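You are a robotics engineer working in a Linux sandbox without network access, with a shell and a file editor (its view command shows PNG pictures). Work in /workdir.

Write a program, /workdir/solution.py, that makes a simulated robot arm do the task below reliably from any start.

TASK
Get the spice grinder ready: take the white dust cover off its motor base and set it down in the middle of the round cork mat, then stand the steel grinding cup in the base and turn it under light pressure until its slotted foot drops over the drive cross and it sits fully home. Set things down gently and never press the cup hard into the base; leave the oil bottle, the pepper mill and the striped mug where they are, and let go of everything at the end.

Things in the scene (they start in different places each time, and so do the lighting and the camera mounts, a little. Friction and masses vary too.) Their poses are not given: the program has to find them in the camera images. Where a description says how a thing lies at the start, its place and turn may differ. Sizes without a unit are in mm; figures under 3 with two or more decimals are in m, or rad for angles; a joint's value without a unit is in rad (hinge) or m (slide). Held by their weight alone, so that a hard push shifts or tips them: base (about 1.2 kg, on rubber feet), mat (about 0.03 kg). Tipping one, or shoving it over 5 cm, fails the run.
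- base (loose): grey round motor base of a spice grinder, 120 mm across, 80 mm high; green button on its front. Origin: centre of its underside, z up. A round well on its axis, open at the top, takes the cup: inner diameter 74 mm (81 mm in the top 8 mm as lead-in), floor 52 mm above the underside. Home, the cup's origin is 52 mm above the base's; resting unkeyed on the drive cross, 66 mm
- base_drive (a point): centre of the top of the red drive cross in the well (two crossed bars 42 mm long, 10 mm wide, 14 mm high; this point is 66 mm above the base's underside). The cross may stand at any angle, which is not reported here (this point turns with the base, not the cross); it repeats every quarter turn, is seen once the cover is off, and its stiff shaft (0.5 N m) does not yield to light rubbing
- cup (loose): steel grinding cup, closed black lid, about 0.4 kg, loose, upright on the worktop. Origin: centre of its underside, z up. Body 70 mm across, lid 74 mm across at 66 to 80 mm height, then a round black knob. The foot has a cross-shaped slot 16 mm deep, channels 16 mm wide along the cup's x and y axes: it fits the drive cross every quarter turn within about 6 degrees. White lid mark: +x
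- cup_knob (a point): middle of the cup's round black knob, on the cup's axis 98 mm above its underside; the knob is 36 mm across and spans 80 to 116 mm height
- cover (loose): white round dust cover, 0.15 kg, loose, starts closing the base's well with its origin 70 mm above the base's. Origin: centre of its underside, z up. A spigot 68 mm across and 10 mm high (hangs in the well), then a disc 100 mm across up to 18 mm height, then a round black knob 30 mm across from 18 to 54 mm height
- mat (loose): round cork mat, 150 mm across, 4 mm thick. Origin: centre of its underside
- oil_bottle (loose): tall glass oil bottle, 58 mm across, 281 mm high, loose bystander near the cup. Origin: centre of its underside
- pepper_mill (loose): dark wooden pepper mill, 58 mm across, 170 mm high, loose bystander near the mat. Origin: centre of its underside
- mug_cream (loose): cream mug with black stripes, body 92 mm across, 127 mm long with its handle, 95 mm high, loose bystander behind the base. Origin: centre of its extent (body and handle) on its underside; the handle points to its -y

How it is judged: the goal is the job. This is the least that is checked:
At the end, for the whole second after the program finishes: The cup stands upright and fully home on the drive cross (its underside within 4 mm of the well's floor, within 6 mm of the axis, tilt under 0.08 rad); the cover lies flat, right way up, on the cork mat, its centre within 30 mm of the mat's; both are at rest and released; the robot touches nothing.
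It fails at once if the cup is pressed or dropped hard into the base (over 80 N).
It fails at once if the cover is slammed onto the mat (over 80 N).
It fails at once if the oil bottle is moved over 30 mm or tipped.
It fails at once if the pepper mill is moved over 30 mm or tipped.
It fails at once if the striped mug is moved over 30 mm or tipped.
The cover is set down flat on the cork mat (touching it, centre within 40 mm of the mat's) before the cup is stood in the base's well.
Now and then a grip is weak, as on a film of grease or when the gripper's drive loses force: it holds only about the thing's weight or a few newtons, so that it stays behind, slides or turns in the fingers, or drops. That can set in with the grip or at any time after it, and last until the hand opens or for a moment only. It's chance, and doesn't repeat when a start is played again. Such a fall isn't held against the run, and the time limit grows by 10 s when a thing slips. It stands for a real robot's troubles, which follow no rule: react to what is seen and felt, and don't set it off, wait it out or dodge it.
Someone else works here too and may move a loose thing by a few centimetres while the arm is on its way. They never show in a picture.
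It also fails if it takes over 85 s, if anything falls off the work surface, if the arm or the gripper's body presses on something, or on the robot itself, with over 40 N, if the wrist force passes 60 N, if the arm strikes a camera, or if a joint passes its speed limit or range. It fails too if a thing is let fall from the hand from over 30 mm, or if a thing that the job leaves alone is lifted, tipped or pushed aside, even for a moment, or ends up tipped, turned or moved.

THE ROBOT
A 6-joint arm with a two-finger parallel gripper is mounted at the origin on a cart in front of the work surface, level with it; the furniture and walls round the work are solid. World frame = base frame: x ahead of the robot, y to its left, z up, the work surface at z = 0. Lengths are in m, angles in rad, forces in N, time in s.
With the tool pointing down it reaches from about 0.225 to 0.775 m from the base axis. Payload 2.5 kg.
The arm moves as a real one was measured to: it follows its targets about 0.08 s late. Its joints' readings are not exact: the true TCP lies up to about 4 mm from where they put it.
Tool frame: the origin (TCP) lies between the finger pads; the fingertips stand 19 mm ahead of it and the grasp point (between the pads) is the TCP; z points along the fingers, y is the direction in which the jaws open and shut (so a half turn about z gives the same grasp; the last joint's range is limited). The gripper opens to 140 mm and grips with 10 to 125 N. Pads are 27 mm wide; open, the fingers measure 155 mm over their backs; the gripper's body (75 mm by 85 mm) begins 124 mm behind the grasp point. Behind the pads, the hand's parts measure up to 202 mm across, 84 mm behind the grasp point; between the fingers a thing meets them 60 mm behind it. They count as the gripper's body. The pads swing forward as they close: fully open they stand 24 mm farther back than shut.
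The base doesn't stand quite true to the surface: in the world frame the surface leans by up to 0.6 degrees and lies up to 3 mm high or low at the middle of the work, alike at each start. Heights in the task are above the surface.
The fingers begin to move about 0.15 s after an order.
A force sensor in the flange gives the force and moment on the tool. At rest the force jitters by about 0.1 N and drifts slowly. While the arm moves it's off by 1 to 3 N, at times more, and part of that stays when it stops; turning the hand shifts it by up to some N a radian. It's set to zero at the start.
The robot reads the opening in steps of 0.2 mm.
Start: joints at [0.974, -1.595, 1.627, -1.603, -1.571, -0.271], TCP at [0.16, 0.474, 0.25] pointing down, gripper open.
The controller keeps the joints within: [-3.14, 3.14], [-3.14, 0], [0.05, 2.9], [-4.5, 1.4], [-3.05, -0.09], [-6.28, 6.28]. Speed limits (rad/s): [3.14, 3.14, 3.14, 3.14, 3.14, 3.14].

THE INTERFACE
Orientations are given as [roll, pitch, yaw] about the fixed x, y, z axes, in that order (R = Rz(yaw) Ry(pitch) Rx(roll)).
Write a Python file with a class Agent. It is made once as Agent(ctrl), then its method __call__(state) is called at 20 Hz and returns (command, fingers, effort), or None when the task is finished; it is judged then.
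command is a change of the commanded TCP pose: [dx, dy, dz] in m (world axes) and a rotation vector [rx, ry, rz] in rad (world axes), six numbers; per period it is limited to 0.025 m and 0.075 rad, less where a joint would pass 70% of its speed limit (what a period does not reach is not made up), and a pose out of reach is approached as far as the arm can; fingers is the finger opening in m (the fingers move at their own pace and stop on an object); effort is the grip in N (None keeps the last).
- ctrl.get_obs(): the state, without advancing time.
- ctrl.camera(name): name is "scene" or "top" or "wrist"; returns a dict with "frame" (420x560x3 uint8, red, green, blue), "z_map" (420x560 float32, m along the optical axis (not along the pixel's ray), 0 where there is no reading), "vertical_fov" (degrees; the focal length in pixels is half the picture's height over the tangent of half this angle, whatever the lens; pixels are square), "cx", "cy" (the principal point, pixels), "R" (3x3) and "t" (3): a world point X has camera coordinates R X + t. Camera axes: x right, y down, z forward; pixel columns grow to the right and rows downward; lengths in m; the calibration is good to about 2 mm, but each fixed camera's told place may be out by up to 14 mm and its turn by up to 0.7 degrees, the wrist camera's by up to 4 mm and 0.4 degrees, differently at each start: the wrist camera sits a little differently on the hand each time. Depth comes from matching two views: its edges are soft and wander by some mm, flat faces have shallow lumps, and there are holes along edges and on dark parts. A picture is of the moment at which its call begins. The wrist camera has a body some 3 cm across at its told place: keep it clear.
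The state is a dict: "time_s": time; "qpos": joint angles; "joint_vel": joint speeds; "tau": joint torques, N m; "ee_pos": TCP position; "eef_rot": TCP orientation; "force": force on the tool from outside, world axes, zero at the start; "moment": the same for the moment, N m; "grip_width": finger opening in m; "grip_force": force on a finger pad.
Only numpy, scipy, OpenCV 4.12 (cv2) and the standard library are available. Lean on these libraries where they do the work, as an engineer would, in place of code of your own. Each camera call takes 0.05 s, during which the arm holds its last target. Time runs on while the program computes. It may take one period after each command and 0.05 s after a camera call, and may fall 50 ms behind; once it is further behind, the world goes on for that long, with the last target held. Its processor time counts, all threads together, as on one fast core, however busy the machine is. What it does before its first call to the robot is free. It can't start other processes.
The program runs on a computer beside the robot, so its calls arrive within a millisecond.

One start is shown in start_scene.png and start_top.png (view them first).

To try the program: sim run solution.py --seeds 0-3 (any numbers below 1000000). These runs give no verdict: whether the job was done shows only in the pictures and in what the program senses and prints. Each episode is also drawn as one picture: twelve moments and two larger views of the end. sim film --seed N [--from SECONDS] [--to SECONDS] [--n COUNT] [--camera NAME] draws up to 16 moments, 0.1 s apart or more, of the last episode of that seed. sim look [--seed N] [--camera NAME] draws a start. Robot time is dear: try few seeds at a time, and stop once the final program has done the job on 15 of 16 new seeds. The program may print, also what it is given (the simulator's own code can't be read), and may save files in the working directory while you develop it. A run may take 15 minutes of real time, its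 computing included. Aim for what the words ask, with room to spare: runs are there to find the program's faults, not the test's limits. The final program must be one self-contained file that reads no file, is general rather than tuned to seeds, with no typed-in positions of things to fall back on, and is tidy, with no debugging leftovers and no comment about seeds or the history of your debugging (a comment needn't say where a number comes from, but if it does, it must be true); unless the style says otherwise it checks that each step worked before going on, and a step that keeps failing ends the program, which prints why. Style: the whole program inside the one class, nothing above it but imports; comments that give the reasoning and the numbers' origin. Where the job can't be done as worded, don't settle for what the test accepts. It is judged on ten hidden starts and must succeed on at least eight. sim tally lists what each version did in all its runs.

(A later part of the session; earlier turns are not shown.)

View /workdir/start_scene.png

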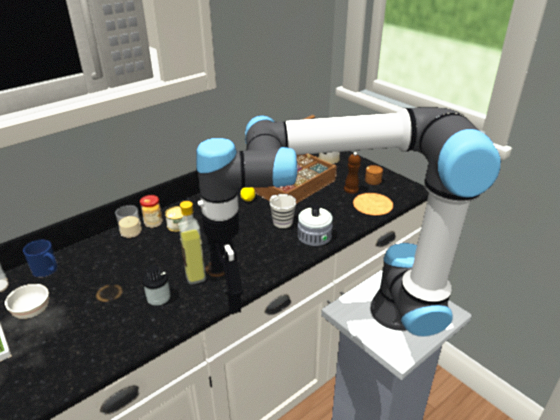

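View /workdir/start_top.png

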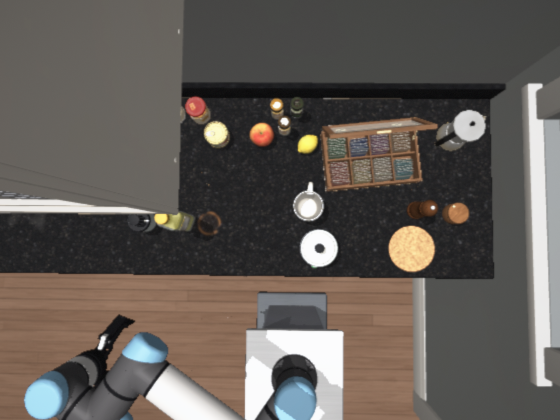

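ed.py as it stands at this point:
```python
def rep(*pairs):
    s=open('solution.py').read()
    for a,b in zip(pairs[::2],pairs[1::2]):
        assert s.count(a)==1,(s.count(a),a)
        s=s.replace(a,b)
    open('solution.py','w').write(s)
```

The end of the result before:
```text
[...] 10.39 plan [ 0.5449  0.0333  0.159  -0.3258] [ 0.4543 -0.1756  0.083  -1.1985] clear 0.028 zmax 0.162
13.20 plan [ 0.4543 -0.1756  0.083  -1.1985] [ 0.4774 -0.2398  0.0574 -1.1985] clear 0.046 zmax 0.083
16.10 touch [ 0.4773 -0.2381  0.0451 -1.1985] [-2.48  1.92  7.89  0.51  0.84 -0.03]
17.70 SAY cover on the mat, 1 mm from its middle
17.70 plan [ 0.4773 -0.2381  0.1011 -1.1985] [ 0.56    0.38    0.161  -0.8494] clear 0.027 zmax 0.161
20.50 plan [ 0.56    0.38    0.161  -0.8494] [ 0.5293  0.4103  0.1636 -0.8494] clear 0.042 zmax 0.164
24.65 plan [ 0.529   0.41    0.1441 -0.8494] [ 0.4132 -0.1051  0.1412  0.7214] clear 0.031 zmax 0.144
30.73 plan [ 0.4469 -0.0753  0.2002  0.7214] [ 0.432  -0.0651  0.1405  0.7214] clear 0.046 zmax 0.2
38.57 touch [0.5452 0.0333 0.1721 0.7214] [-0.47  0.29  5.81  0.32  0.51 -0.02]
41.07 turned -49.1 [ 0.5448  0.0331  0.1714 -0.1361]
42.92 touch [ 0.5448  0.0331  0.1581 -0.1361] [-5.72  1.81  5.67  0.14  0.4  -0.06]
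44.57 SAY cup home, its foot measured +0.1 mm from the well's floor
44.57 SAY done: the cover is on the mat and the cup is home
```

```bash
cd /workdir; awk 'length>120{print FILENAME": "FNR}' solution.py; wc -l solution.py; sed -n 1,420p solution.py
```

```bash
cd /workdir; sed -n '421,$p' solution.py
```

```text
solution.py: 647
889 solution.py
from itertools import chain
from types import SimpleNamespace

import cv2
import numpy as np
from scipy import ndimage
from scipy.optimize import least_squares
from scipy.spatial import cKDTree
from scipy.spatial.distance import cdist
from scipy.spatial.transform import Rotation


class Agent:
    """Puts the grinder's dust cover on the cork mat, then seats the cup on the drive cross.

    The job is a generator that yields one command per period. The fixed cameras say roughly where things
    are and what is in the way; the wrist camera measures a thing just before it is used and checks each
    result; the force sensor ends every descent and finds the slot.

    Places are in the work frame: the robot's frame, levelled so that the worktop is z = 0. A pose is
    (x, y, z, yaw) of the TCP, with the tool square to the worktop. The hand frame has its origin at the
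    TCP, x towards the wrist camera and z up. Units are m, rad, N and s.
    """

    class Setback(Exception):
        """A step did not work; the message says why."""

    PERIOD = 0.05
    TRIES = 5                # per half of the job; more would not fit in the time allowed
    REACH = (0.30, 0.76)     # inside the arm's 0.225 to 0.775; nearer in, joint 1 would have to race
    SPEED = 0.40             # commands are capped at 0.5 m/s and 1.5 rad/s, and what is cut off is lost
    YAW_SPEED = 1.3
    CARRY_SPEED = 0.16       # a cup dropped at 0.25 m/s was seen to topple
    CARRY_HEIGHT = 0.036     # a knob leaves the fingers after sliding 30 mm: undragged, with 6 mm to fall
    OPENING = 0.07           # 17 mm each side of the larger knob, yet slim enough to work by the bottle
    GRIP = 40.0              # the cup was seen to slip round at 0.35 N m with this, short of the shaft's 0.5
    GRIP_DEPTH = 0.011       # TCP below the top of a 36 mm knob: the tips, 19 mm on, stay 6 mm off the lid
    HOVER = 0.045            # TCP above a knob while looking at it: the tips clear it by 26 mm
    TOUCH = 4.0              # the force reading is off by up to 3 N in motion
    BUMP = 22.0              # more than motion and turning shift the reading, well under the 40 N limit
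    MARGIN = 0.04            # wanted round the hand: an unregistered fixed camera can be 30 mm out

    # Heights above the base's underside, from the task: well floor, drive cross, lead-in's ledge, rim.
    FLOOR, CROSS, LEDGE, RIM = 0.052, 0.066, 0.072, 0.080
    MAT_RADIUS = 0.075
    TALLEST = 0.31           # the 281 mm bottle plus camera error; anything higher hangs on the wall
    BLACK, WHITE = 165, 85   # brightest black and darkest white: in glare or shadow both were seen near 130

    # The obstacle grid covers the part of the arm's reach that lies ahead of the cart.
    CELL = 0.01
    GRID_CORNER = np.array([0.20, -0.70, 0.0])
    GRID_SHAPE = (62, 141, 72)

    # The hand at OPENING as spheres (x, y, z, radius) in the hand frame, from the task's sizes and the
    # depth pictures: fingers, gripper body and wrist, and last the camera.
    HAND = np.array([(0, side * y, z, r) for side in (-1, 1) for y, z, r in (
        (0.036, -0.004, 0.015), (0.040, 0.028, 0.016), (0.050, 0.060, 0.021), (0.047, 0.090, 0.024),
        (0.028, 0.130, 0.040))]
        + [(0, 0, z, 0.05) for z in (0.17, 0.22, 0.28, 0.34)] + [(0.08, -0.015, 0.205, 0.03)])

    def __init__(self, ctrl):
        self.ctrl = ctrl
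        # Outlines (radius, height) in mm from the task; the base's taper was read off the depth pictures.
        self.cover = self.model("cover", [(0, 54), (15, 54), (15, 18), (49, 18), (50, 10)],
                                above=0.013, shades=(self.WHITE, 255))
        self.cup = self.model("cup", [(0, 116), (18, 116), (18, 80), (36, 80), (37, 66), (35, 66), (35, 0)],
                              above=0.034, shades=(0, self.BLACK))
        self.base = self.model("base", [(0, 66), (21, 66), (21, 52), (7, 52), (37, 52), (37, 72), (40.5, 72),
                                        (40.5, 80), (56.5, 80), (60, 40), (60, 0)], above=0.03)
        self.level, self.origin = np.eye(3), np.zeros(3)     # work frame -> robot frame
        self.fix = {name: (np.eye(3), np.zeros(3)) for name in ("top", "scene", "wrist")}
        self.standing = np.empty((0, 3))                     # obstacle points on the worktop
        self.overhead = np.empty((0, 3))                     # obstacle points of the wall furniture
        self.first_views = []                                # taken with the arm still off the worktop
        self.room = None                                     # grid of distances to the nearest obstacle
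        self.edge = None                                     # x of the worktop's front edge
        self.mat = None                                      # middle of the mat's top, as last seen
        self.held = None
        self.grip_rise = 0.0                                 # how far above the usual point it was gripped
        self.fingers = self.OPENING
        self.state = self.pose = self.sent = None
        self.script = self.job()

    def __call__(self, state):
        self.state = state
        if self.pose is None:
            self.pose = np.r_[state["ee_pos"], state["eef_rot"][2]]
            self.sent = np.array(state["ee_pos"]), Rotation.from_euler("xyz", state["eef_rot"])
        return next(self.script, None)

    # ------------------------------------------------------------------ the job

    def job(self):
        try:
            self.survey()
            yield from self.persist(self.calibrate)
            yield from self.persist(self.cover_to_mat)
            yield from self.persist(self.cup_to_base)
            if self.cover_strayed():
                yield from self.persist(self.cover_to_mat)
            self.say("done: the cover is on the mat and the cup is home")
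        except self.Setback as why:
            self.say(f"giving up: {why}")

    def say(self, text):
        print(f"{self.state['time_s']:5.1f} s  {text}")

    def persist(self, step):
        """Repeat a step until it works. Each try starts empty-handed and from fresh pictures."""
        for _ in range(self.TRIES):
            try:
                return (yield from step())
            except self.Setback as why:
                reason = f"{step.__name__}: {why}"
            self.say(reason)
            yield from self.free_hand()
        raise self.Setback(f"{self.TRIES} tries failed, the last in {reason}")

    def survey(self):
        """Level the fixed cameras on the worktop, make them agree, and map what they see."""
        for name in ("top", "scene"):
            slope, height = self.worktop(self.look(name).points)
            self.fix[name] = self.lean(slope).T, np.array([0, 0, -height])
        shift = self.register(self.look("scene").points, self.look("top").points)
        self.fix["scene"][1][:] += shift / 2                 # neither is known to be better: meet half way
        self.fix["top"][1][:] -= shift / 2
        self.first_views = [self.look("scene"), self.look("top")]
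        points = np.vstack([view.points for view in self.first_views])
        self.edge = np.percentile(points[abs(points[:, 2]) < 0.005, 0], 0.5)
        # The arm starts short of the edge, so whatever is high up beyond it now is furniture.
        self.overhead = points[(points[:, 2] > self.TALLEST) & (points[:, 0] > self.edge + self.MARGIN)]
        for view in self.first_views:
            self.remember(view)

    def calibrate(self):
        """Look at the cover twice, a quarter turn apart, to separate the camera's errors from the scene.

        The cup has only 2 mm of play in the well and the lead-in is a flat ledge that guides nothing, while
        the camera may be 4 mm and 0.4 degrees out. Its errors turn with the hand; the truth stays put.
        """
        self.fix["wrist"] = np.eye(3), np.zeros(3)
        yield from self.seek(self.cover)
        rows, readings = [], []
        for second in (False, True):
            if second:
                turned = self.pose + np.outer((-1, 1), (0, 0, 0, np.pi / 2))
                yield from self.travel(self.choose(turned[:, None])[0])
            view = self.look("wrist")
            foot = self.cover.place = self.measure(self.cover, view).foot
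            slope, height = self.worktop(view.points)
            rows.append(np.c_[np.eye(2), self.spin(self.pose[3])[:2, :2]])
            readings.append(np.c_[foot[:2], slope])
        truth, error = np.split(np.linalg.solve(np.vstack(rows), np.vstack(readings)), 2)
        if np.linalg.norm(error[:, 0]) > 0.011:              # more than the mount's tolerances add up to
            raise self.Setback("the cover moved between the two looks")
        untilt, pivot = self.lean(error[:, 1]).T, self.to_hand(foot)
        self.fix["wrist"] = untilt, pivot - untilt @ pivot - np.r_[error[:, 0], 0]
        self.base.place = np.r_[truth[:, 0], 0]
        self.level = self.lean(truth[:, 1])
        self.origin = np.r_[truth[:, 0], height + slope @ foot[:2]] - self.level @ self.base.place
        self.pose[:3] = (self.sent[0] - self.origin) @ self.level
        yield from self.wait(0.25)
        # The fixed cameras already agree with each other, so one shift registers both to the wrist camera.
        fixed = np.vstack([self.look("top").points, self.look("scene").points])
        shift = self.register(self.look("wrist").points, fixed)
        for shifted in (self.fix["top"][1], self.fix["scene"][1], self.standing, self.overhead):
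            shifted -= shift
        self.edge -= shift[0]

    def cover_to_mat(self):
        seen = yield from self.seek(self.cover)
        self.find_mat(self.first_views)
        if not self.on_mat(seen):
            yield from self.grasp(self.cover, seen)
            yield from self.lift(seen)
            # The held cover hides what is under it, so stop 70 mm short to look at the mat.
            yield from self.carry(self.mat, [(-0.07, 0, self.CARRY_HEIGHT)], final_height=0.0)
            for _ in range(3):                               # look again on arriving: it may have been moved
                self.find_mat()
                over = self.pose_for(self.mat + (0, 0, 0.012), self.in_hand().offset)
                if self.apart(over, self.pose) < 0.008:
                    break
                self.map_obstacles(("wrist",))
                yield from self.travel(over)
            yield from self.set_down(self.mat)
            seen = self.measure(self.cover, self.look("wrist"))
            self.find_mat()
            if not self.on_mat(seen):
                raise self.Setback("the cover is not flat in the middle of the mat")
        self.say(f"cover on the mat, {1000 * self.apart(seen.foot, self.mat):.0f} mm from its middle")

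    def on_mat(self, seen):
        """Is the cover flat and within half of the 30 mm allowed from the mat's middle?"""
        return self.apart(seen.foot, self.mat) < 0.015 and seen.tilt < 0.06

    def cover_strayed(self):
        """Does a fixed camera see that someone has moved the cover or the mat since they were put together?"""
        for name in ("top", "scene"):
            view = self.look(name)
            seen, mat = self.find(self.cover, view), self.cork_disc(view)
            if seen and mat is not None:
                self.mat = mat
                return self.apart(seen.foot, mat) > 0.022    # on_mat's 15 mm plus these cameras' noise
        return False

    def cup_to_base(self):
        seen = yield from self.seek(self.cup)
        height = self.height_in_well(seen)
        if height > self.FLOOR + 0.003:
            yield from self.grasp(self.cup, seen)
            if height < self.CROSS + 0.003:                  # a slip has left it standing on the cross
                yield from self.move(self.pose + (0, 0, 0.003, 0), 0.02)
            else:
                yield from self.lift(seen)
                yield from self.bring_over_well()
            yield from self.seat()
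            yield from self.release()
            height = self.height_in_well(self.measure(self.cup, self.look("wrist")))
            if height > self.FLOOR + 0.003:
                raise self.Setback("the cup is not home")
        self.say(f"cup home, its foot measured {1000 * (height - self.FLOOR):+.1f} mm from the well's floor")

    def height_in_well(self, seen):
        """Height of the cup's foot above the base's underside; infinite unless it is upright in the well."""
        if seen.foot[2] > self.FLOOR / 2 and seen.tilt < 0.06:
            base = self.find_base(seen.foot, cup=seen)
            if base and self.apart(base.foot, seen.foot) < 0.006:
                return seen.foot[2] - base.foot[2]
        return np.inf

    def bring_over_well(self):
        """Carry the cup to 10 mm above the rim. Cup and well are measured by one camera from one pose."""
        for _ in range(3):
            # Stay low until 55 mm from the base's side, which leaves room for its having been moved, then
            # rise. From 105 mm short the whole well is in view, and a cup that slips out misses the base.
            up = self.RIM + 0.015
            approach = [(-0.15, 0, self.CARRY_HEIGHT), (-0.145, 0, self.RIM), (-0.13, 0, up), (-0.105, 0, up)]
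            yield from self.carry(self.base.place, approach, final_height=self.FLOOR)
            base, grip = self.find_base(self.base.place), self.firm_grip()
            if base is None:
                raise self.Setback("cannot see the base")
            moved = self.apart(base.foot, self.base.place)
            self.base.place = base.foot
            if moved > 0.015:                                # partly out of view, and the way is unchecked
                continue
            yield from self.move(self.pose_for(base.foot + (0, 0, self.RIM + 0.010), grip.offset), self.CARRY_SPEED)
            # Only an arc of the rim shows now: too little to aim by, enough to tell if the base was moved.
            base = self.find_base(self.base.place)
            if base and self.apart(base.foot, self.base.place) < 0.006:
                return
        raise self.Setback("the base is not where it was measured")

    def seat(self):
        """Lower the cup into the well. The height at which it stops tells what it stands on."""
        offset = self.in_hand().offset
        tare = yield from self.weigh()
        aim = self.pose[:2].copy()
        # Six tries 2.7 mm round the aim, each with 2 mm of play, cover a miss of up to 4 mm.
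        nudges = [0.0027 * self.spin(angle)[:2, 0] for angle in np.radians([0, 180, 60, 240, 120, 300])]
        way = -1.0 if self.pose[3] > 0 else 1.0              # towards the middle of the last joint's range
        last_yaw = self.pose[3] + way * np.radians(110)      # the slot comes round every 90 degrees
        for _ in range(12):
            home = self.base.place[2] + self.FLOOR - offset[2]
            yield from self.touch_down(home - 0.004, tare)
            offset = self.in_hand().offset                   # the fingers may have slid on the knob
            height = self.pose[2] + offset[2] - self.base.place[2]
            if height < self.FLOOR + 0.003:
                return
            if height < (self.CROSS + self.LEDGE) / 2:
                yield from self.turn_to_slot(way, last_yaw, offset, tare)
            elif height < (self.LEDGE + self.RIM) / 2 and nudges:
                yield from self.move(self.pose + (0, 0, 0.002, 0), 0.02, settle=0)
                yield from self.move(np.r_[aim + nudges.pop(0), self.pose[2:]], 0.02, settle=0.1)
            else:
                break
        raise self.Setback("the cup will not go down into the well")

    def turn_to_slot(self, way, last_yaw, offset, tare):
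        """Turn the cup on its own axis, bearing on the cross with 6 N, until the slot lets it sink."""
        turn = way * 0.35 * self.PERIOD                      # the slot's 12 degrees take 0.6 s to pass
        heights, torques = [], []
        while way * (last_yaw - self.pose[3]) > 0:
            load = self.wrench() - tare
            heights.append(self.pose[2])
            torques.append(-way * load[5])
            # Rubbing and drift change the torque slowly; the slot's far wall added 0.1 N m in a period.
            if torques[-1] - min(torques[-4:]) > 0.13:
                yield from self.move(self.pose - (0, 0, 0, way * np.radians(8)), 0.02, settle=0.1)
                return
            if len(heights) > 8 and heights[-8] - heights[-1] > 0.0004:     # only unsupported does it sink so fast
                return
            shift = (self.spin(self.pose[3]) - self.spin(self.pose[3] + turn)) @ offset
            # The contact measured some 30 N/mm; 0.012 mm/N takes a third off the error each period.
            shift += np.r_[self.give(load), 1.2e-5 * (load[2] - 6.0)]
            yield from self.command(self.pose + np.r_[shift, turn])
        raise self.Setback("no slot in over a quarter turn; the cup may be turning in the fingers")

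    # ------------------------------------------------------------------ handling

    def seek(self, thing):
        """Bring the open hand over a thing and return it as the wrist camera sees it from there."""
        for place in self.leads(thing):
            try:
                for _ in range(3):
                    if self.apart(place, self.pose) > 0.01 or not self.can_descend(thing, place):
                        yield from self.visit(thing, place)
                    seen = self.measure(thing, self.look("wrist"))
                    place = thing.place = seen.knob - (0, 0, thing.height - self.GRIP_DEPTH)
                    if self.apart(place, self.pose) < 0.015 and self.can_descend(thing, place):
                        return seen
            except self.Setback as why:
                self.say(f"{why}; trying the next lead")
        raise self.Setback(f"cannot find the {thing.name} standing where the hand can take it")

    def leads(self, thing):
        """Places where a thing may be, the most trusted first."""
        views = list(self.first_views)
        for name in ("wrist", "top", "scene"):
            views.append(self.look(name))
            seen = self.find(thing, views[-1])
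            if seen:
                yield seen.foot
        if thing.place is not None:
            yield thing.place
        # Last, the spots hidden in every picture, such as under the wall cabinet and behind the bottle.
        spots = self.lattice(np.array([0, 0, thing.height - 0.02]), self.REACH[1], 0.02)
        spots = spots[(spots[:, 0] > self.edge) & (self.apart(spots, np.zeros(2)) < self.REACH[1])]
        for view in views:
            spots = spots[~(self.seen_beyond(view, spots) > 0)]
        # Each needs 90 mm of room for the hand; one look covers well over 100 mm round it.
        spots = spots[cKDTree(self.standing[self.standing[:, 2] > 0.13, :2]).query(spots[:, :2])[0] > 0.09]
        spots = spots[cKDTree(self.standing[:, :2]).query(spots[:, :2])[0] > 0.03]
        while len(spots):
            spot = spots[self.apart(spots, np.zeros(2)).argmin()]
            yield spot * (1, 1, 0)
            spots = spots[self.apart(spots, spot) > 0.1]

    def stations(self, thing, place, yaws):
        """For each yaw, the poses in which the hand looks at a thing and grips it."""
        return np.array([[(*place[:2], place[2] + thing.height + dz, yaw) for dz in (self.HOVER, -self.GRIP_DEPTH)]
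                         for yaw in yaws])

    def visit(self, thing, place):
        """Go over a thing, with the hand turned so that it has room to go on down to the knob."""
        self.map_obstacles(("top", "scene", "wrist"), ignore=(thing, place))
        yield from self.travel(self.choose(self.stations(thing, place, self.yaws()))[0])

    def can_descend(self, thing, place):
        self.map_obstacles(("wrist",), ignore=(thing, place))
        return self.clearance(self.stations(thing, place, self.pose[3:])).min() > 0.006

    def grasp(self, thing, seen):
        """Go down round the knob, check that it is still there, and close."""
        # A thing left askew by a slip is gripped higher, to keep the fingertips off its raised side.
        self.grip_rise = min(0.03 * seen.tilt, 0.012)
        grip = np.r_[seen.knob + (0, 0, self.grip_rise), self.pose[3]]
        yield from self.follow([self.pose, np.r_[seen.knob + (0, 0, 0.04), grip[3]], grip], 0.09)
        seen = self.measure(thing, self.look("wrist"))
        if self.apart(seen.knob, grip) > 0.008:
            raise self.Setback(f"the {thing.name} moved as the hand came down")
        if self.apart(seen.knob, grip) > 0.0015:
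            yield from self.move(np.r_[seen.knob[:2], grip[2:]], 0.05)
        self.fingers = 0.0
        yield from self.wait(0.6)                            # 0.15 s of delay, 0.2 s of travel, and some spare
        if abs(self.state["grip_width"] - thing.knob_width) > 0.007:
            raise self.Setback(f"the fingers did not close on the {thing.name}'s knob")
        self.held = thing

    def lift(self, seen):
        """Raise the held thing clear of the worktop or the base, and check that it came along."""
        support = self.RIM if seen.foot[2] > self.FLOOR / 2 else 0.0
        yield from self.move(self.pose + (0, 0, max(support - seen.foot[2], 0) + self.CARRY_HEIGHT, 0), 0.08)
        self.firm_grip()

    def carry(self, place, approach, final_height):
        """Carry the held thing towards a place, with the camera's side of the hand facing it.

        `approach` lists the last points for its foot, from the place and along the hand's axes. The yaw is
        chosen for room at each of them, on the worktop below in case of a slip, and at the place itself.
        """
        hang = self.held.height - self.GRIP_DEPTH + self.grip_rise
        offsets = np.array([*approach, (approach[-1][0], 0, 0), (0, 0, final_height)]) + (0, 0, hang)
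        self.map_obstacles(("top", "scene", "wrist"), ignore=(self.base, place) if self.held is self.cup else None)
        poses = self.choose(np.array([[(*(place + self.spin(yaw) @ offset), yaw) for offset in offsets]
                                      for yaw in self.yaws()]))
        self.map_obstacles(())
        self.firm_grip()
        yield from self.travel(poses[0])
        if len(approach) > 1:
            self.firm_grip()
            yield from self.follow(poses[:len(approach)], self.CARRY_SPEED)

    def firm_grip(self):
        """Like in_hand, but a setback unless the thing still hangs as it was gripped."""
        grip = self.in_hand()
        if self.to_hand(grip.knob)[2] + self.grip_rise < -0.005:
            raise self.Setback(f"the {self.held.name} slides in the fingers")
        if self.ctrl.get_obs()["grip_force"] < self.GRIP / 2:
            raise self.Setback("the grip has lost its force")
        if self.held is self.cup and grip.tilt > 0.04:       # at 0.04 the foot is 4 mm from under the knob
            raise self.Setback("the cup hangs askew in the fingers")
        return grip

    def in_hand(self):
        """The held thing as the wrist camera sees it, with its foot in the hand frame as `offset`."""
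        seeds = self.pose[:3] - np.outer(self.held.height + np.arange(-0.018, 0.022, 0.004), (0, 0, 1))
        seen = self.find(self.held, self.look("wrist"), seeds)
        if seen is None:                                     # felt but not seen: assume it has slid and swung
            seen = SimpleNamespace(foot=seeds[-1], knob=self.pose[:3] - (0, 0, 0.03), tilt=0.1)
        seen.offset = self.to_hand(seen.foot)
        return seen

    def pose_for(self, place, offset):
        """The pose, at the present yaw, that puts the held thing's foot at a place."""
        return np.r_[place - self.spin(self.pose[3]) @ offset, self.pose[3]]

    def set_down(self, place):
        """Stand the held thing on a place, going the last 4 mm by touch, and let go."""
        grip = self.in_hand()
        near = self.pose_for(place + (0, 0, 0.004 + self.held.radius * np.sin(grip.tilt)), grip.offset)
```

```text
        near[2] = min(near[2], self.pose[2])
        yield from self.move(near, 0.1, settle=0.15)
        tare = yield from self.weigh()
        yield from self.touch_down(place[2] + self.held.height - 2 * self.GRIP_DEPTH, tare)
        yield from self.release()

    def release(self):
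        """Open, and rise straight up until the fingertips are clear of the knob."""
        self.held, self.fingers = None, self.OPENING
        yield from self.wait(0.5)
        yield from self.move(self.pose + (0, 0, self.GRIP_DEPTH + self.HOVER, 0), 0.15)

    def free_hand(self):
        """After a setback, put down whatever is held and get the open hand to where it can look."""
        if self.held:
            try:
                return (yield from self.park())
            except self.Setback as why:
                if self.held:                                # opening the hand now might drop it
                    raise
                self.say(str(why))
        self.fingers = self.OPENING
        yield from self.wait(0.6)                            # also lets a fallen thing come to rest
        points = self.look("wrist").points
        below = points[(self.apart(points, self.pose) < 0.05) & (points[:, 2] < self.pose[2] + 0.03), 2]
        rise = below.max(initial=0) + self.HOVER - self.pose[2]
        if rise > 0:
            yield from self.move(self.pose + (0, 0, rise, 0), 0.15)

    def park(self):
        """Put the held thing down for a new grip: in the well if it is over it, else on free worktop."""
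        grip = self.in_hand()
        if self.apart(grip.foot, self.base.place) < 0.006 and grip.tilt < 0.04:
            resting = grip.foot[2] < self.LEDGE + 0.002
            return (yield from self.release() if resting else self.set_down(self.base.place + (0, 0, self.LEDGE)))
        spots = np.array([self.pose_for(spot, grip.offset) for spot in self.lattice(grip.foot * (1, 1, 0), 0.16, 0.02)])
        self.map_obstacles(())
        if self.clearance(spots[len(spots) // 2]).min() < 0.002:     # no room straight below
            yield from self.travel(self.choose(spots[:, None])[0] + (0, 0, self.CARRY_HEIGHT, 0))
            grip = self.in_hand()
        yield from self.set_down(grip.foot * (1, 1, 0))

    # ------------------------------------------------------------------ motion and touch

    def command(self, pose):
        """Spend one period moving the target to a pose, then check that a held thing is still held."""
        self.pose = np.array(pose, float)
        position = self.level @ self.pose[:3] + self.origin
        attitude = Rotation.from_matrix(self.level) * Rotation.from_euler("xz", (np.pi, self.pose[3]))
        change = np.r_[position - self.sent[0], (attitude * self.sent[1].inv()).as_rotvec()]
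        self.sent = position, attitude
        yield change, self.fingers, self.GRIP
        if self.held and self.state["grip_width"] < self.held.knob_width / 2:
            lost, self.held = self.held, None
            lost.place = np.r_[self.pose[:2], max(self.pose[2] - lost.height, 0)]
            raise self.Setback(f"the {lost.name} slipped out of the fingers")

    def wait(self, seconds):
        for _ in range(round(seconds / self.PERIOD)):
            yield from self.command(self.pose)

    def move(self, pose, speed, settle=0.25):
        yield from self.follow([self.pose, pose], speed, settle)

    def follow(self, path, speed, settle=0.25):
        """Run along poses with soft ramps, backing off at a bump. Settling takes three of the arm's lags."""
        path = np.array(path)
        legs = np.linalg.norm(np.diff(path, axis=0) / (speed, speed, speed, self.YAW_SPEED), axis=1)
        times = np.r_[0, np.cumsum(legs)]
        cruise = int(times[-1] / self.PERIOD) + 1
        progress = np.cumsum(np.convolve(np.ones(cruise), np.hanning(min(cruise, 9) + 4)[1:-1]))
        poses = np.column_stack([np.interp(progress * times[-1] / progress[-1], times, axis) for axis in path.T])
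        before = self.wrench()[:3]
        for i, pose in enumerate(poses):
            yield from self.command(pose)
            if np.linalg.norm(self.wrench()[:3] - before) > self.BUMP:
                for back in poses[:i][::-1][:8]:
                    yield from self.command(back)
                raise self.Setback("the hand bumped into something")
        yield from self.wait(settle)

    def wrench(self):
        return np.r_[self.state["force"], self.state["moment"]]

    def weigh(self):
        """The sensor's reading with the load hanging free, to be taken as zero."""
        readings = []
        for _ in range(4):
            yield from self.command(self.pose)
            readings.append(self.wrench())
        return np.mean(readings, axis=0)

    def give(self, load):
        """The sideways step that eases a push of over 1.5 N on the held thing's foot.

        The push is read from the moment at the flange, 225 mm behind the TCP: it drifts far less than the force.
        """
        push = np.array([-load[4], load[3]]) / (0.225 + self.held.height - self.GRIP_DEPTH)
        return np.clip(3e-5 * (push - np.clip(push, -1.5, 1.5)), -0.0002, 0.0002)

    def touch_down(self, lowest, tare):
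        """Sink until the held thing bears on something or the TCP is at `lowest`.

        At 8 mm/s the arm runs on some 0.4 mm after a touch is felt; most of that is taken back at once.
        """
        while self.pose[2] > lowest:
            load = self.wrench() - tare
            if load[2] > self.TOUCH:
                yield from self.command(self.pose + (0, 0, 0.0003, 0))
                break
            yield from self.command(self.pose + np.r_[self.give(load), -0.008 * self.PERIOD, 0])
        yield from self.wait(0.1)

    # ------------------------------------------------------------------ keeping clear of things

    def remember(self, view):
        """Add what a view shows standing on the worktop, and forget old points that it sees through."""
        x, _, z = view.points.T
        points = view.points[(x > self.edge) & (z > 0.025) & (z < self.TALLEST)]
        points = points[self.thin(points, self.CELL / 2)]
        points = points[cKDTree(points).query(points, k=[6])[0][:, 0] < 0.012]     # lone specks are noise
        points = np.vstack([points, self.standing[~(self.seen_beyond(view, self.standing) > 0.04)]])
        self.standing = points[self.thin(points, self.CELL / 2)]

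    @staticmethod
    def seen_beyond(view, points):
        """How far past each point a view reaches: negative if it is hidden, NaN without a reading."""
        local = (points - view.eye) @ view.axes
        pixels = local[:, 1::-1] / np.maximum(local[:, 2:], 1e-3) * view.focal + view.centre
        nearest = cv2.erode(np.where(view.depth > 0, view.depth, np.inf), np.ones((5, 5)))
        depth = ndimage.map_coordinates(np.where(nearest < np.inf, nearest, 0), pixels.T, order=0)
        return np.where(depth > 0, depth - local[:, 2], np.nan)

    def map_obstacles(self, cameras, ignore=None):
        """Refresh the distance grid. It leaves out a held thing, and `ignore`: a thing and its place."""
        def without(points, thing, place):
            # Only up to the thing's own height: a taller one that was mistaken for it stays an obstacle.
            beside = self.apart(points, place) > thing.radius + 0.022
            return points[beside | (points[:, 2] > place[2] + thing.height + 0.02)]

        for name in cameras:
            self.remember(self.look(name))
        if self.held:
            foot = self.pose[:3] - (0, 0, self.held.height - self.GRIP_DEPTH)
            self.standing = without(self.standing, self.held, foot)
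        points = self.standing
        if self.base.place is not None:                      # its top is often hidden under the load
            top = self.lattice(self.base.place + (0, 0, self.RIM), self.base.radius, self.CELL / 2)
            points = np.vstack([points, top[self.apart(top, self.base.place) < self.base.radius]])
        if ignore:
            points = without(points, *ignore)
        solid = np.zeros(self.GRID_SHAPE, bool)
        # Cameras see only skins: standing things reach down to the worktop, wall furniture back to the wall.
        solid[:, :, ::-1] |= np.logical_or.accumulate(self.cells(points)[:, :, ::-1], axis=2)
        solid |= np.logical_or.accumulate(self.cells(self.overhead, least=3), axis=0)
        self.room = ndimage.distance_transform_edt(~solid) * self.CELL

    def cells(self, points, least=1):
        """Which cells of the grid hold at least so many of the points."""
        index = np.rint((points - self.GRID_CORNER) / self.CELL).astype(int)
        counts = np.zeros(self.GRID_SHAPE, int)
        np.add.at(counts, tuple(index[((index >= 0) & (index < self.GRID_SHAPE)).all(axis=1)].T), 1)
        return counts >= least

    def spheres(self, poses):
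        """Centres (..., n, 3) and radii (n) of spheres round the hand, its load and the wrist, for poses."""
        parts = np.vstack([self.HAND, self.held.spheres]) if self.held else self.HAND
        x, y, z, yaw = np.moveaxis(poses[..., None], -2, 0)
        tcp = x + 1j * y                                     # as complex numbers, a turn is a product
        # The arm's joint readings fit a UR5e: the wrist's housings lie 100 mm back along the arm, up to
        # 133 mm to its right, and 324 mm above the TCP. The rest of the arm stays over and short of things.
        heading = np.angle(tcp) - np.arcsin(0.133 / np.maximum(abs(tcp), 0.2))
        wrist = np.array([-0.1 + 0.01j, -0.1 - 0.07j, -0.1 - 0.14j, -0.17 - 0.13j])
        plan = np.concatenate([tcp + (parts[:, 0] + 1j * parts[:, 1]) * np.exp(1j * yaw),
                               tcp + wrist * np.exp(1j * heading)], axis=-1)
        heights = z + np.r_[parts[:, 2], np.full(len(wrist), 0.324)]
        return np.stack([plan.real, plan.imag, heights], axis=-1), np.r_[parts[:, 3], np.full(len(wrist), 0.055)]

    def clearance(self, poses):
        """Each sphere's distance from the nearest obstacle, for poses."""
        centres, radii = self.spheres(poses)
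        index = np.moveaxis((centres - self.GRID_CORNER) / self.CELL, -1, 0)
        return ndimage.map_coordinates(self.room, index, order=1, mode="nearest") - radii

    def hazards(self, poses):
        """Penalties (..., n) for poses: near an obstacle, out of reach, or with a load near the edge."""
        clear = self.clearance(poses)
        radius = np.linalg.norm(poses[..., :2], axis=-1, keepdims=True)
        terms = [np.maximum(self.MARGIN - clear, 0) + 5 * np.maximum(self.MARGIN / 2 - clear, 0),
                 10 * (radius - np.clip(radius, *self.REACH))]
        if self.held:                                        # should it slip, it must land on the worktop
            terms.append(2 * np.maximum(self.edge + self.held.radius + self.MARGIN - poses[..., :1], 0))
        return np.concatenate(terms, axis=-1)

    def yaws(self):
        """Yaws to choose from. Joint 6 is joint 1 (within 1.3) less the yaw, so 4.5 keeps it inside 6.28."""
        yaws = self.pose[3] + np.radians(np.arange(-270, 271, 10))
        return yaws[abs(yaws) < 4.5]

    def choose(self, options):
        """The safest of options (n, poses, 4); among safe ones, the one whose first pose is soonest reached."""
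        seconds = np.linalg.norm((options[:, 0] - self.pose) / (*[self.CARRY_SPEED] * 3, self.YAW_SPEED), axis=1)
        # A second of travel weighs as much as one sphere 10 mm inside the margin.
        return options[np.argmin((self.hazards(options) ** 2).sum(axis=(1, 2)) + 0.01 ** 2 * seconds)]

    def travel(self, goal):
        yield from self.follow(self.plan(goal), self.CARRY_SPEED if self.held else self.SPEED)

    def plan(self, goal):
        """A clear path to a goal: the straight line bent by four sine waves, best of a random lot, refined."""
        length = np.linalg.norm((goal - self.pose) * (1, 1, 1, 0.1))
        share = np.linspace(0, 1, 8 + int(length / 0.025))
        line = self.pose + np.outer(share, goal - self.pose)
        waves = np.sin(np.pi * np.outer(share, (1, 2, 3, 4))) / (1, 2, 4, 8)
        # No path dips under its goal: the thing that the hand is going to is left out of the obstacle grid.
        floor = np.minimum(goal[2], self.pose[2] + 3 * share * abs(goal[2] - self.pose[2]))

        def bend(weights):
            path = line + waves @ weights.reshape(*weights.shape[:-1], 4, 4) * (0.1, 0.1, 0.05, 0.6)
            path[..., 2] = np.maximum(path[..., 2], floor)
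            return path

        def costs(weights):
            """Hazards, length, bending, and height, which counts for more with a load that might fall."""
            path = bend(weights)
            terms = (self.hazards(path), np.diff(path, axis=-2) * (1, 1, 1, 0.25),
                     2 * np.diff(path, 2, axis=-2) * (1, 1, 1, 0.25), (0.4 if self.held else 0.1) * (path[..., 2] - floor))
            return np.concatenate([term.reshape(*weights.shape[:-1], -1) for term in terms], axis=-1)

        path = line
        for count in (150, 600):
            if length > 0.03:
                trials = np.random.default_rng(count).normal(size=(count, 16)) * np.linspace(0, 1.5, count)[:, None]
                best = trials[(costs(trials) ** 2).sum(axis=1).argmin()]
                path = bend(least_squares(costs, best + 0.01, max_nfev=14, ftol=0.003).x)
            clear = self.clearance(path).min(axis=1)
            within = np.hypot(path[:, 0], path[:, 1]).max() < self.REACH[1] + 0.01
            if within and clear[-1] > 0 and clear.min() > min(0.012, clear[0] - 0.004, clear[-1] - 0.004):
                return path
        raise self.Setback("found no clear way to go")

    # ------------------------------------------------------------------ seeing

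    def look(self, name):
        """Take a picture, with the arm at rest, and return its points in the work frame with their colours."""
        shot = self.ctrl.camera(name)
        depth = shot["z_map"]
        focal = depth.shape[0] / 2 / np.tan(np.radians(shot["vertical_fov"]) / 2)
        turn, shift = self.fix[name]
        if name == "wrist":                                  # its correction is fixed in the hand frame
            hand = self.spin(self.pose[3])
            turn = hand @ turn @ hand.T
            shift = self.pose[:3] - turn @ self.pose[:3] + hand @ shift
        told = np.transpose(shot["R"])
        axes = turn @ self.level.T @ told
        eye = turn @ self.level.T @ (-told @ shot["t"] - self.origin) + shift
        # Soft edges leave points hanging between near and far; they show as steep steps in depth.
        square = np.ones((3, 3))
        step = cv2.dilate(depth, square) - cv2.erode(np.where(depth > 0, depth, np.float32(99)), square)
        good = (depth > 0) & (step < 0.008 + 0.015 * depth) & (cv2.blur(np.float32(depth > 0), (3, 3)) > 0.6)
        if name == "wrist":                                  # every second pixel is still only 1.5 mm on
            good[1::2] = good[:, 1::2] = False
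        rows, cols = np.nonzero(good)
        rays = np.c_[(cols - shot["cx"]) / focal, (rows - shot["cy"]) / focal, np.ones(len(rows))]
        points = rays * depth[good][:, None] @ axes.T + eye
        keep = ((points[:, 0] > self.GRID_CORNER[0]) & (points[:, 2] > -0.04)
                & (np.hypot(points[:, 0], points[:, 1]) < self.REACH[1] + 0.15))
        if name == "wrist":                                  # leave out the fingers and their linkage
            x, y, z = self.to_hand(points).T
            outside_pads = (z > -0.021) & (abs(y) > self.state["grip_width"] / 2 - 0.003)
            keep &= ~((abs(x) < 0.024) & (abs(y) < 0.085) & (outside_pads | (z > 0.03)))
        else:                                                # leave out the hand and the wrist
            close = np.flatnonzero(keep & (self.apart(points, self.pose) < 0.14) & (points[:, 2] > self.pose[2] - 0.03))
            centres, radii = self.spheres(self.pose)
            keep[close] = (cdist(points[close], centres) - radii).min(axis=1) > 0.02
        hsv = cv2.cvtColor(shot["frame"], cv2.COLOR_RGB2HSV)[rows[keep], cols[keep]].astype(int)
        return SimpleNamespace(name=name, points=points[keep], hsv=hsv, depth=depth, eye=eye, axes=axes,
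                               focal=focal, centre=(shot["cy"], shot["cx"]))

    def model(self, name, outline_mm, above, shades=(0, 255)):
        """Describe a round thing. Only what is higher than `above` is matched: the rest may be in the well."""
        outline = np.array(outline_mm) / 1000
        radius, height = outline.max(axis=0)
        curve = np.linspace(outline[:-1], outline[1:], 400).reshape(-1, 2)
        table = cKDTree(curve).query(np.moveaxis(np.mgrid[0:0.1:0.0005, 0:0.16:0.0005], 0, -1))[0]
        # For carrying: rings of spheres round the foot and under the knob, which is 36 mm high on both.
        spheres = [(*self.spin(angle) @ (radius - 0.012, 0, z - height + self.GRIP_DEPTH), 0.014)
                   for angle in np.radians(np.arange(0, 360, 45)) for z in {0.012, max(height - 0.046, 0.012)}]
        return SimpleNamespace(name=name, radius=radius, height=height, knob_width=2 * outline[1, 0],
                               above=above, shades=shades, table=table, spheres=np.array(spheres), place=None)

    @staticmethod
    def miss(thing, local):
        """Distances of points, given from a thing's foot, from its surface; its table has 0.5 mm steps."""
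        index = np.array([np.hypot(local[..., 0], local[..., 1]), local[..., 2]]) / 0.0005
        return ndimage.map_coordinates(thing.table, index, order=1, mode="nearest")

    def find(self, thing, view, seeds=None):
        """Match a thing's outline to a view, starting from the best of `seeds` for its foot. None if unseen."""
        high = view.points[:, 2] > 0.012
        points, hsv = view.points[high], view.hsv[high]
        few = self.thin(points, 0.005)
        if seeds is None:                                    # any black point may be the top of the knob
            seeds = points[self.is_grey(hsv) & (hsv[:, 2] < self.BLACK)] - (0, 0, thing.height)
            seeds = seeds[(seeds[:, 2] > -0.015) & (seeds[:, 2] < self.RIM + 0.015) & (seeds[:, 0] > self.edge)
                          & (np.hypot(seeds[:, 0], seeds[:, 1]) < self.REACH[1])]
            if self.base.place is not None:                  # only the base can hold it above the worktop
                seeds = seeds[(seeds[:, 2] < 0.025) | (self.apart(seeds, self.base.place) < 0.1)]
            seeds = seeds[self.thin(seeds, 0.007)]
        if not len(seeds) or not len(few):
            return None
        seed, point = np.nonzero(cdist(seeds[:, :2], points[few, :2]) < thing.radius + 0.018)
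        local = points[few[point]] - seeds[seed]
        close = self.around(thing, local)
        seed, local, colours = seed[close], local[close], hsv[few[point[close]]]
        noise = 0.0012 if view.name == "wrist" else 0.0025   # scatter of the depth points about the outline
        for tolerance in (0.007, 0.016):                     # the wider one lets a leaning thing win the vote
            # Points on the outline vote for a seed, other points in and round the thing thrice against it.
            votes = np.where(self.matches(thing, local, colours, tolerance), 1, -3)
            start = seeds[np.bincount(seed, votes, len(seeds)).argmax()]
            near = points[self.around(thing, points - start)]
            if len(near) < 100:
                continue
            foot, axes, pivot = self.fit(thing, near[::len(near) // 1500 + 1], start, noise)
            fitted = (points[few] - foot) @ axes
            agree = self.matches(thing, fitted, hsv[few], 2.5 * noise)[self.around(thing, fitted)]
            # The real things gave some 200 points or more, about 90 % or more of them agreeing.
            if agree.sum() > 110 and agree.mean() > 0.75:
                tilt, axis = np.arccos(axes[2, 2]), axes[:, 2]
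                if tilt < 25 * noise:                        # lumps in the depth can feign this much
                    foot, axis = foot + pivot * (axis - (0, 0, 1)), np.array([0, 0, 1])
                return SimpleNamespace(foot=foot, knob=foot + (thing.height - self.GRIP_DEPTH) * axis, tilt=tilt)
        return None

    @staticmethod
    def around(thing, local):
        """Which points, given from a thing's foot, are in it or in the shell round it that should be empty."""
        return ((np.hypot(local[:, 0], local[:, 1]) < thing.radius + 0.018)
                & (local[:, 2] > thing.above) & (local[:, 2] < thing.height + 0.015))

    def matches(self, thing, local, hsv, tolerance):
        """Which points, given from a thing's foot, lie on its surface and have its colour."""
        # From above, cup and cover differ mainly in the shade of the face round the 36 mm high knob.
        face = (abs(local[:, 2] - thing.height + 0.036) < 0.007) & (np.hypot(local[:, 0], local[:, 1]) > 0.022)
        shade = (hsv[:, 2] >= thing.shades[0]) & (hsv[:, 2] <= thing.shades[1])
        return (self.miss(thing, local) < tolerance) & self.is_grey(hsv) & (shade | ~face)

    @staticmethod
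    def is_grey(hsv):
        """Black, grey or white under tinted light, allowing 8 levels of noise."""
        return (hsv[:, 1] - 70) * hsv[:, 2] < 8 * 255

    def fit(self, thing, points, start, noise):
        """Fit a thing to points, tilting it about their middle height. Returns foot, axes and that height."""
        pivot = np.array([0, 0, np.median(points[:, 2]) - start[2]])

        def placed(change):
            axes = Rotation.from_rotvec((*change[3:], 0)).as_matrix()
            return start + change[:3] + pivot - axes @ pivot, axes

        def misses(change):
            foot, axes = placed(change)
            return self.miss(thing, (points - foot) @ axes) / noise

        best = least_squares(misses, np.zeros(5), loss="soft_l1", x_scale=(0.003, 0.003, 0.003, 0.06, 0.06),
                             ftol=1e-4, max_nfev=25)
        return *placed(best.x), pivot[2]

    def measure(self, thing, view):
        """Find a thing that has to be in view."""
        seen = self.find(thing, view)
        if seen is None:
            raise self.Setback(f"the {view.name} camera cannot see the {thing.name}")
        return seen

    def find_base(self, near, cup=None):
        """Find the open base within 70 mm of a place by the wrist camera, past a cup in the hand or the well."""
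        view = self.look("wrist")
        keep = view.points[:, 2] < self.RIM + 0.007
        if cup:
            keep &= self.apart(view.points, cup.foot) > self.cup.radius + 0.002
        view.points, view.hsv = view.points[keep], view.hsv[keep]
        return self.find(self.base, view, self.lattice(near * (1, 1, 0), 0.07, 0.007))

    def find_mat(self, old_views=()):
        """Update the mat's place from the first camera that shows it; failing that, from older views."""
        for view in chain(map(self.look, ("wrist", "top", "scene")), old_views):
            place = self.cork_disc(view)
            if place is not None:
                self.mat = place
                return
        raise self.Setback("cannot see the mat")

    def cork_disc(self, view):
        """Place a mat-sized disc to cover the most cork and the least bare worktop. None if it fits badly."""
        flat = (abs(view.points[:, 2] - 0.002) < 0.01) & (view.points[:, 0] > self.edge)
        points, (hue, saturation, value) = view.points[flat], view.hsv[flat].T
        # Cork is tan in shadow and bleaches to pale yellow in sunlight; the worktop stays dark grey.
        cork = (hue > 5) & (hue < 35) & ((saturation > 80) & (value > 35) | (value > 170))
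        if cork.sum() < 200:
            return None
        cork &= value > 0.45 * np.percentile(value[cork], 80)       # glare spreads a dim tan halo round the mat
        cell = 0.002
        corner = points[:, :2].min(axis=0) - self.MAT_RADIUS
        index = np.rint((points[:, :2] - corner) / cell).astype(int)
        span = round(self.MAT_RADIUS / cell)
        votes = np.zeros(index.max(axis=0) + span, np.float32)
        votes[tuple(index.T)] = np.where(cork, 1, -1)
        disc = np.float32(np.hypot(*np.mgrid[-span:span + 1, -span:span + 1]) * cell <= self.MAT_RADIUS)
        score = cv2.filter2D(votes, -1, disc, borderType=cv2.BORDER_CONSTANT)
        centre = corner + cell * np.array(np.unravel_index(score.argmax(), score.shape))
        inside = self.apart(points, centre) < self.MAT_RADIUS
        mat = points[inside & cork]
        # Crumbs and stains are tan too: ask for 40 of the mat's 177 square cm, and for little else on it.
        if len(self.thin(mat * (1, 1, 0), 0.01)) < 40 or len(mat) < 0.8 * inside.sum():
            return None
        return np.r_[centre, np.median(mat[:, 2])]

    def register(self, points, reference):
        """The level shift that lays one view's standing things on another's; zero if they share too few."""
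        points, reference = (p[(p[:, 2] > 0.025) & (p[:, 2] < self.TALLEST)] for p in (points, reference))
        points = points[self.thin(points, 0.005)]
        points, tree, shift = points[::len(points) // 1000 + 1], cKDTree(reference), np.zeros(3)
        for reach, step in ((0.049, 0.007), (0.006, 0.002)):
            shifts = self.lattice(shift, reach, step)
            gaps = np.minimum(tree.query(points + shifts[:, None], distance_upper_bound=0.008)[0], 0.008)
            best = gaps.sum(axis=1).argmin()
            shift = shifts[best]
        return shift if np.mean(gaps[best] < 0.004) > 0.15 else np.zeros(3)

    @staticmethod
    def worktop(points):
        """The plane z = slope . (x, y) + height through the worktop, fitted in ever narrower bands."""
        points = points[::5]
        terms, plane = np.c_[points[:, :2], np.ones(len(points))], np.zeros(3)
        for band in (0.04, 0.015, 0.008, 0.004, 0.0025):
            on = abs(terms @ plane - points[:, 2]) < band
            plane = np.linalg.lstsq(terms[on], points[on, 2], rcond=None)[0]
        return plane[:2], plane[2]

    # ------------------------------------------------------------------ geometry

    def to_hand(self, points):
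        return (points - self.pose[:3]) @ self.spin(self.pose[3])

    @staticmethod
    def spin(yaw):
        return Rotation.from_rotvec((0, 0, yaw)).as_matrix()

    @staticmethod
    def lean(slope):
        """The small turn that lays a level plane on one of this slope."""
        return Rotation.from_rotvec((slope[1], -slope[0], 0)).as_matrix()

    @staticmethod
    def apart(a, b):
        """Distance as seen from above."""
        return np.linalg.norm(a[..., :2] - b[:2], axis=-1)

    @staticmethod
    def lattice(centre, reach, step):
        """A level square of points round a centre."""
        steps = np.arange(-reach, reach + step / 2, step)
        return centre + np.array([(dx, dy, 0) for dx in steps for dy in steps])

    @staticmethod
    def thin(points, size):
        """Indices of one point in each cube of a size."""
        return np.unique(np.floor(points / size).astype(np.int64) @ (1 << 40, 1 << 20, 1), return_index=True)[1]
```

```bash
cd /workdir; python3 - <<'E'
from ed import rep
s=open('solution.py').read()
def between(a,b): i=s.index(a); return s[i:s.index(b,i)]
rep(between("        if self.apart(grip.foot, self.base.place) < 0.006 and","        spots = np.array([self.pose_for"),
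'''        off_axis = self.apart(grip.foot, self.base.place)
        if off_axis < 0.02 and grip.foot[2] < self.LEDGE + 0.002:    # it already stands in the well
            return (yield from self.release())
        if off_axis < 0.006 and grip.tilt < 0.04:                    # by touch from just above the rim
            return (yield from self.set_down(self.base.place + (0, 0, self.CROSS), self.RIM - self.CROSS + 0.004))
''',
"def set_down(self, place):","def set_down(self, place, by_touch=0.004):",
"going the last 4 mm by touch","going the last part by touch",
"(0, 0, 0.004 + self.held.radius","(0, 0, by_touch + self.held.radius",
'''                break
        raise self.Setback("the cup will not''','''                break
        yield from self.move(self.pose + (0, 0, self.RIM + 0.015 - height, 0), 0.05)
        base = self.find_base(self.base.place)               # so that it is not put down on the rim
        if base:
            self.base.place = base.foot
        raise self.Setback("the cup will not''',
"> 0.011:              # more","> 0.009:              # more",
"# a cup dropped at 0.25 m/s was seen to topple","# slow, so that a load that slips out lands with little sideways speed",
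"# the cup was seen to slip round at 0.35 N m with this, short of the shaft's 0.5","# with this, turning a keyed cup tops out near 0.35 N m, short of the shaft's 0.5",
"# brightest black and darkest white: in glare or shadow both were seen near 130","# brightest black and darkest white of 255: glare and shadow make them overlap",
"# per half of the job; more would not fit in the time allowed","# per step; at some 6 s for a new grip, more would hardly fit in the time allowed",
"# The real things gave some 200 points or more, about 90 % or more of them agreeing.","# A thing in full view gives some 200 points or more, and about nine in ten agree.",
"# The contact measured some 30 N/mm; 0.012 mm/N takes a third off the error each period.","# The contact measures 20 to 30 N/mm, so 0.012 mm/N takes about a third off the error each period.",
"far wall added 0.1","far wall adds 0.1",
'''            terms = (self.hazards(path), np.diff(path, axis=-2) * (1, 1, 1, 0.25),
                     2 * np.diff(path, 2, axis=-2) * (1, 1, 1, 0.25), (0.4 if self.held else 0.1) * (path[..., 2] - floor))
''','''            steps = np.diff(path, axis=-2) * (1, 1, 1, 0.25)
            terms = (self.hazards(path), steps, 2 * np.diff(steps, axis=-2),
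                     (0.4 if self.held else 0.1) * (path[..., 2] - floor))
''',
'''        self.fix["wrist"] = np.eye(3), np.zeros(3)
''','',
'''        self.fix = {name''','''        # Each camera's correction, as a turn and a shift.
        self.fix = {name''',
"# every second pixel is still only 1.5 mm on","# every second pixel still gives a point per 1.5 mm")
E
cat > fin.sh <<'E'
sim run solution.py --seeds $1 > out.txt; cat out.txt >> final.txt; grep -v -e drawn -e printed: out.txt | sed 's/(forces smoothed.*limit)//'
python3 - <<'P'
import re,cv2,numpy as np
cv2.imwrite('pics/ends.png',np.vstack([cv2.imread(f)[675:] for f in re.findall(r'picture: (\S+)',open('out.txt').read())]))
P
E
bash fin.sh 100-103
```

View /workdir/pics/ends.png

```text
seed 100: ran (39.86 s, 1.16 s of it while the program computed)
  peaks : {'wrist_N': 5.57, 'joint_speed': 0.4}
     17.6 s  cover on the mat, 2 mm from its middle
     38.0 s  cup home, its foot measured -0.0 mm from the well's floor
     38.0 s  done: the cover is on the mat and the cup is home
seed 101: ran (41.78 s, 1.33 s of it while the program computed)
  peaks : {'wrist_N': 8.63, 'joint_speed': 0.43}
     17.7 s  cover on the mat, 1 mm from its middle
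     39.8 s  cup home, its foot measured -0.1 mm from the well's floor
     39.8 s  done: the cover is on the mat and the cup is home
seed 102: ran (40.4 s, 1.0 s of it while the program computed)
  peaks : {'wrist_N': 9.48, 'joint_speed': 0.4}
     17.9 s  cover on the mat, 1 mm from its middle
     38.6 s  cup home, its foot measured -0.1 mm from the well's floor
     38.6 s  done: the cover is on the mat and the cup is home
seed 103: ran (40.28 s, 1.03 s of it while the program computed)
  peaks : {'wrist_N': 7.35, 'joint_speed': 0.41}
     17.9 s  cover on the mat, 0 mm from its middle
     38.5 s  cup home, its foot measured +0.1 mm from the well's floor
     38.5 s  done: the cover is on the mat and the cup is home
4 run
```

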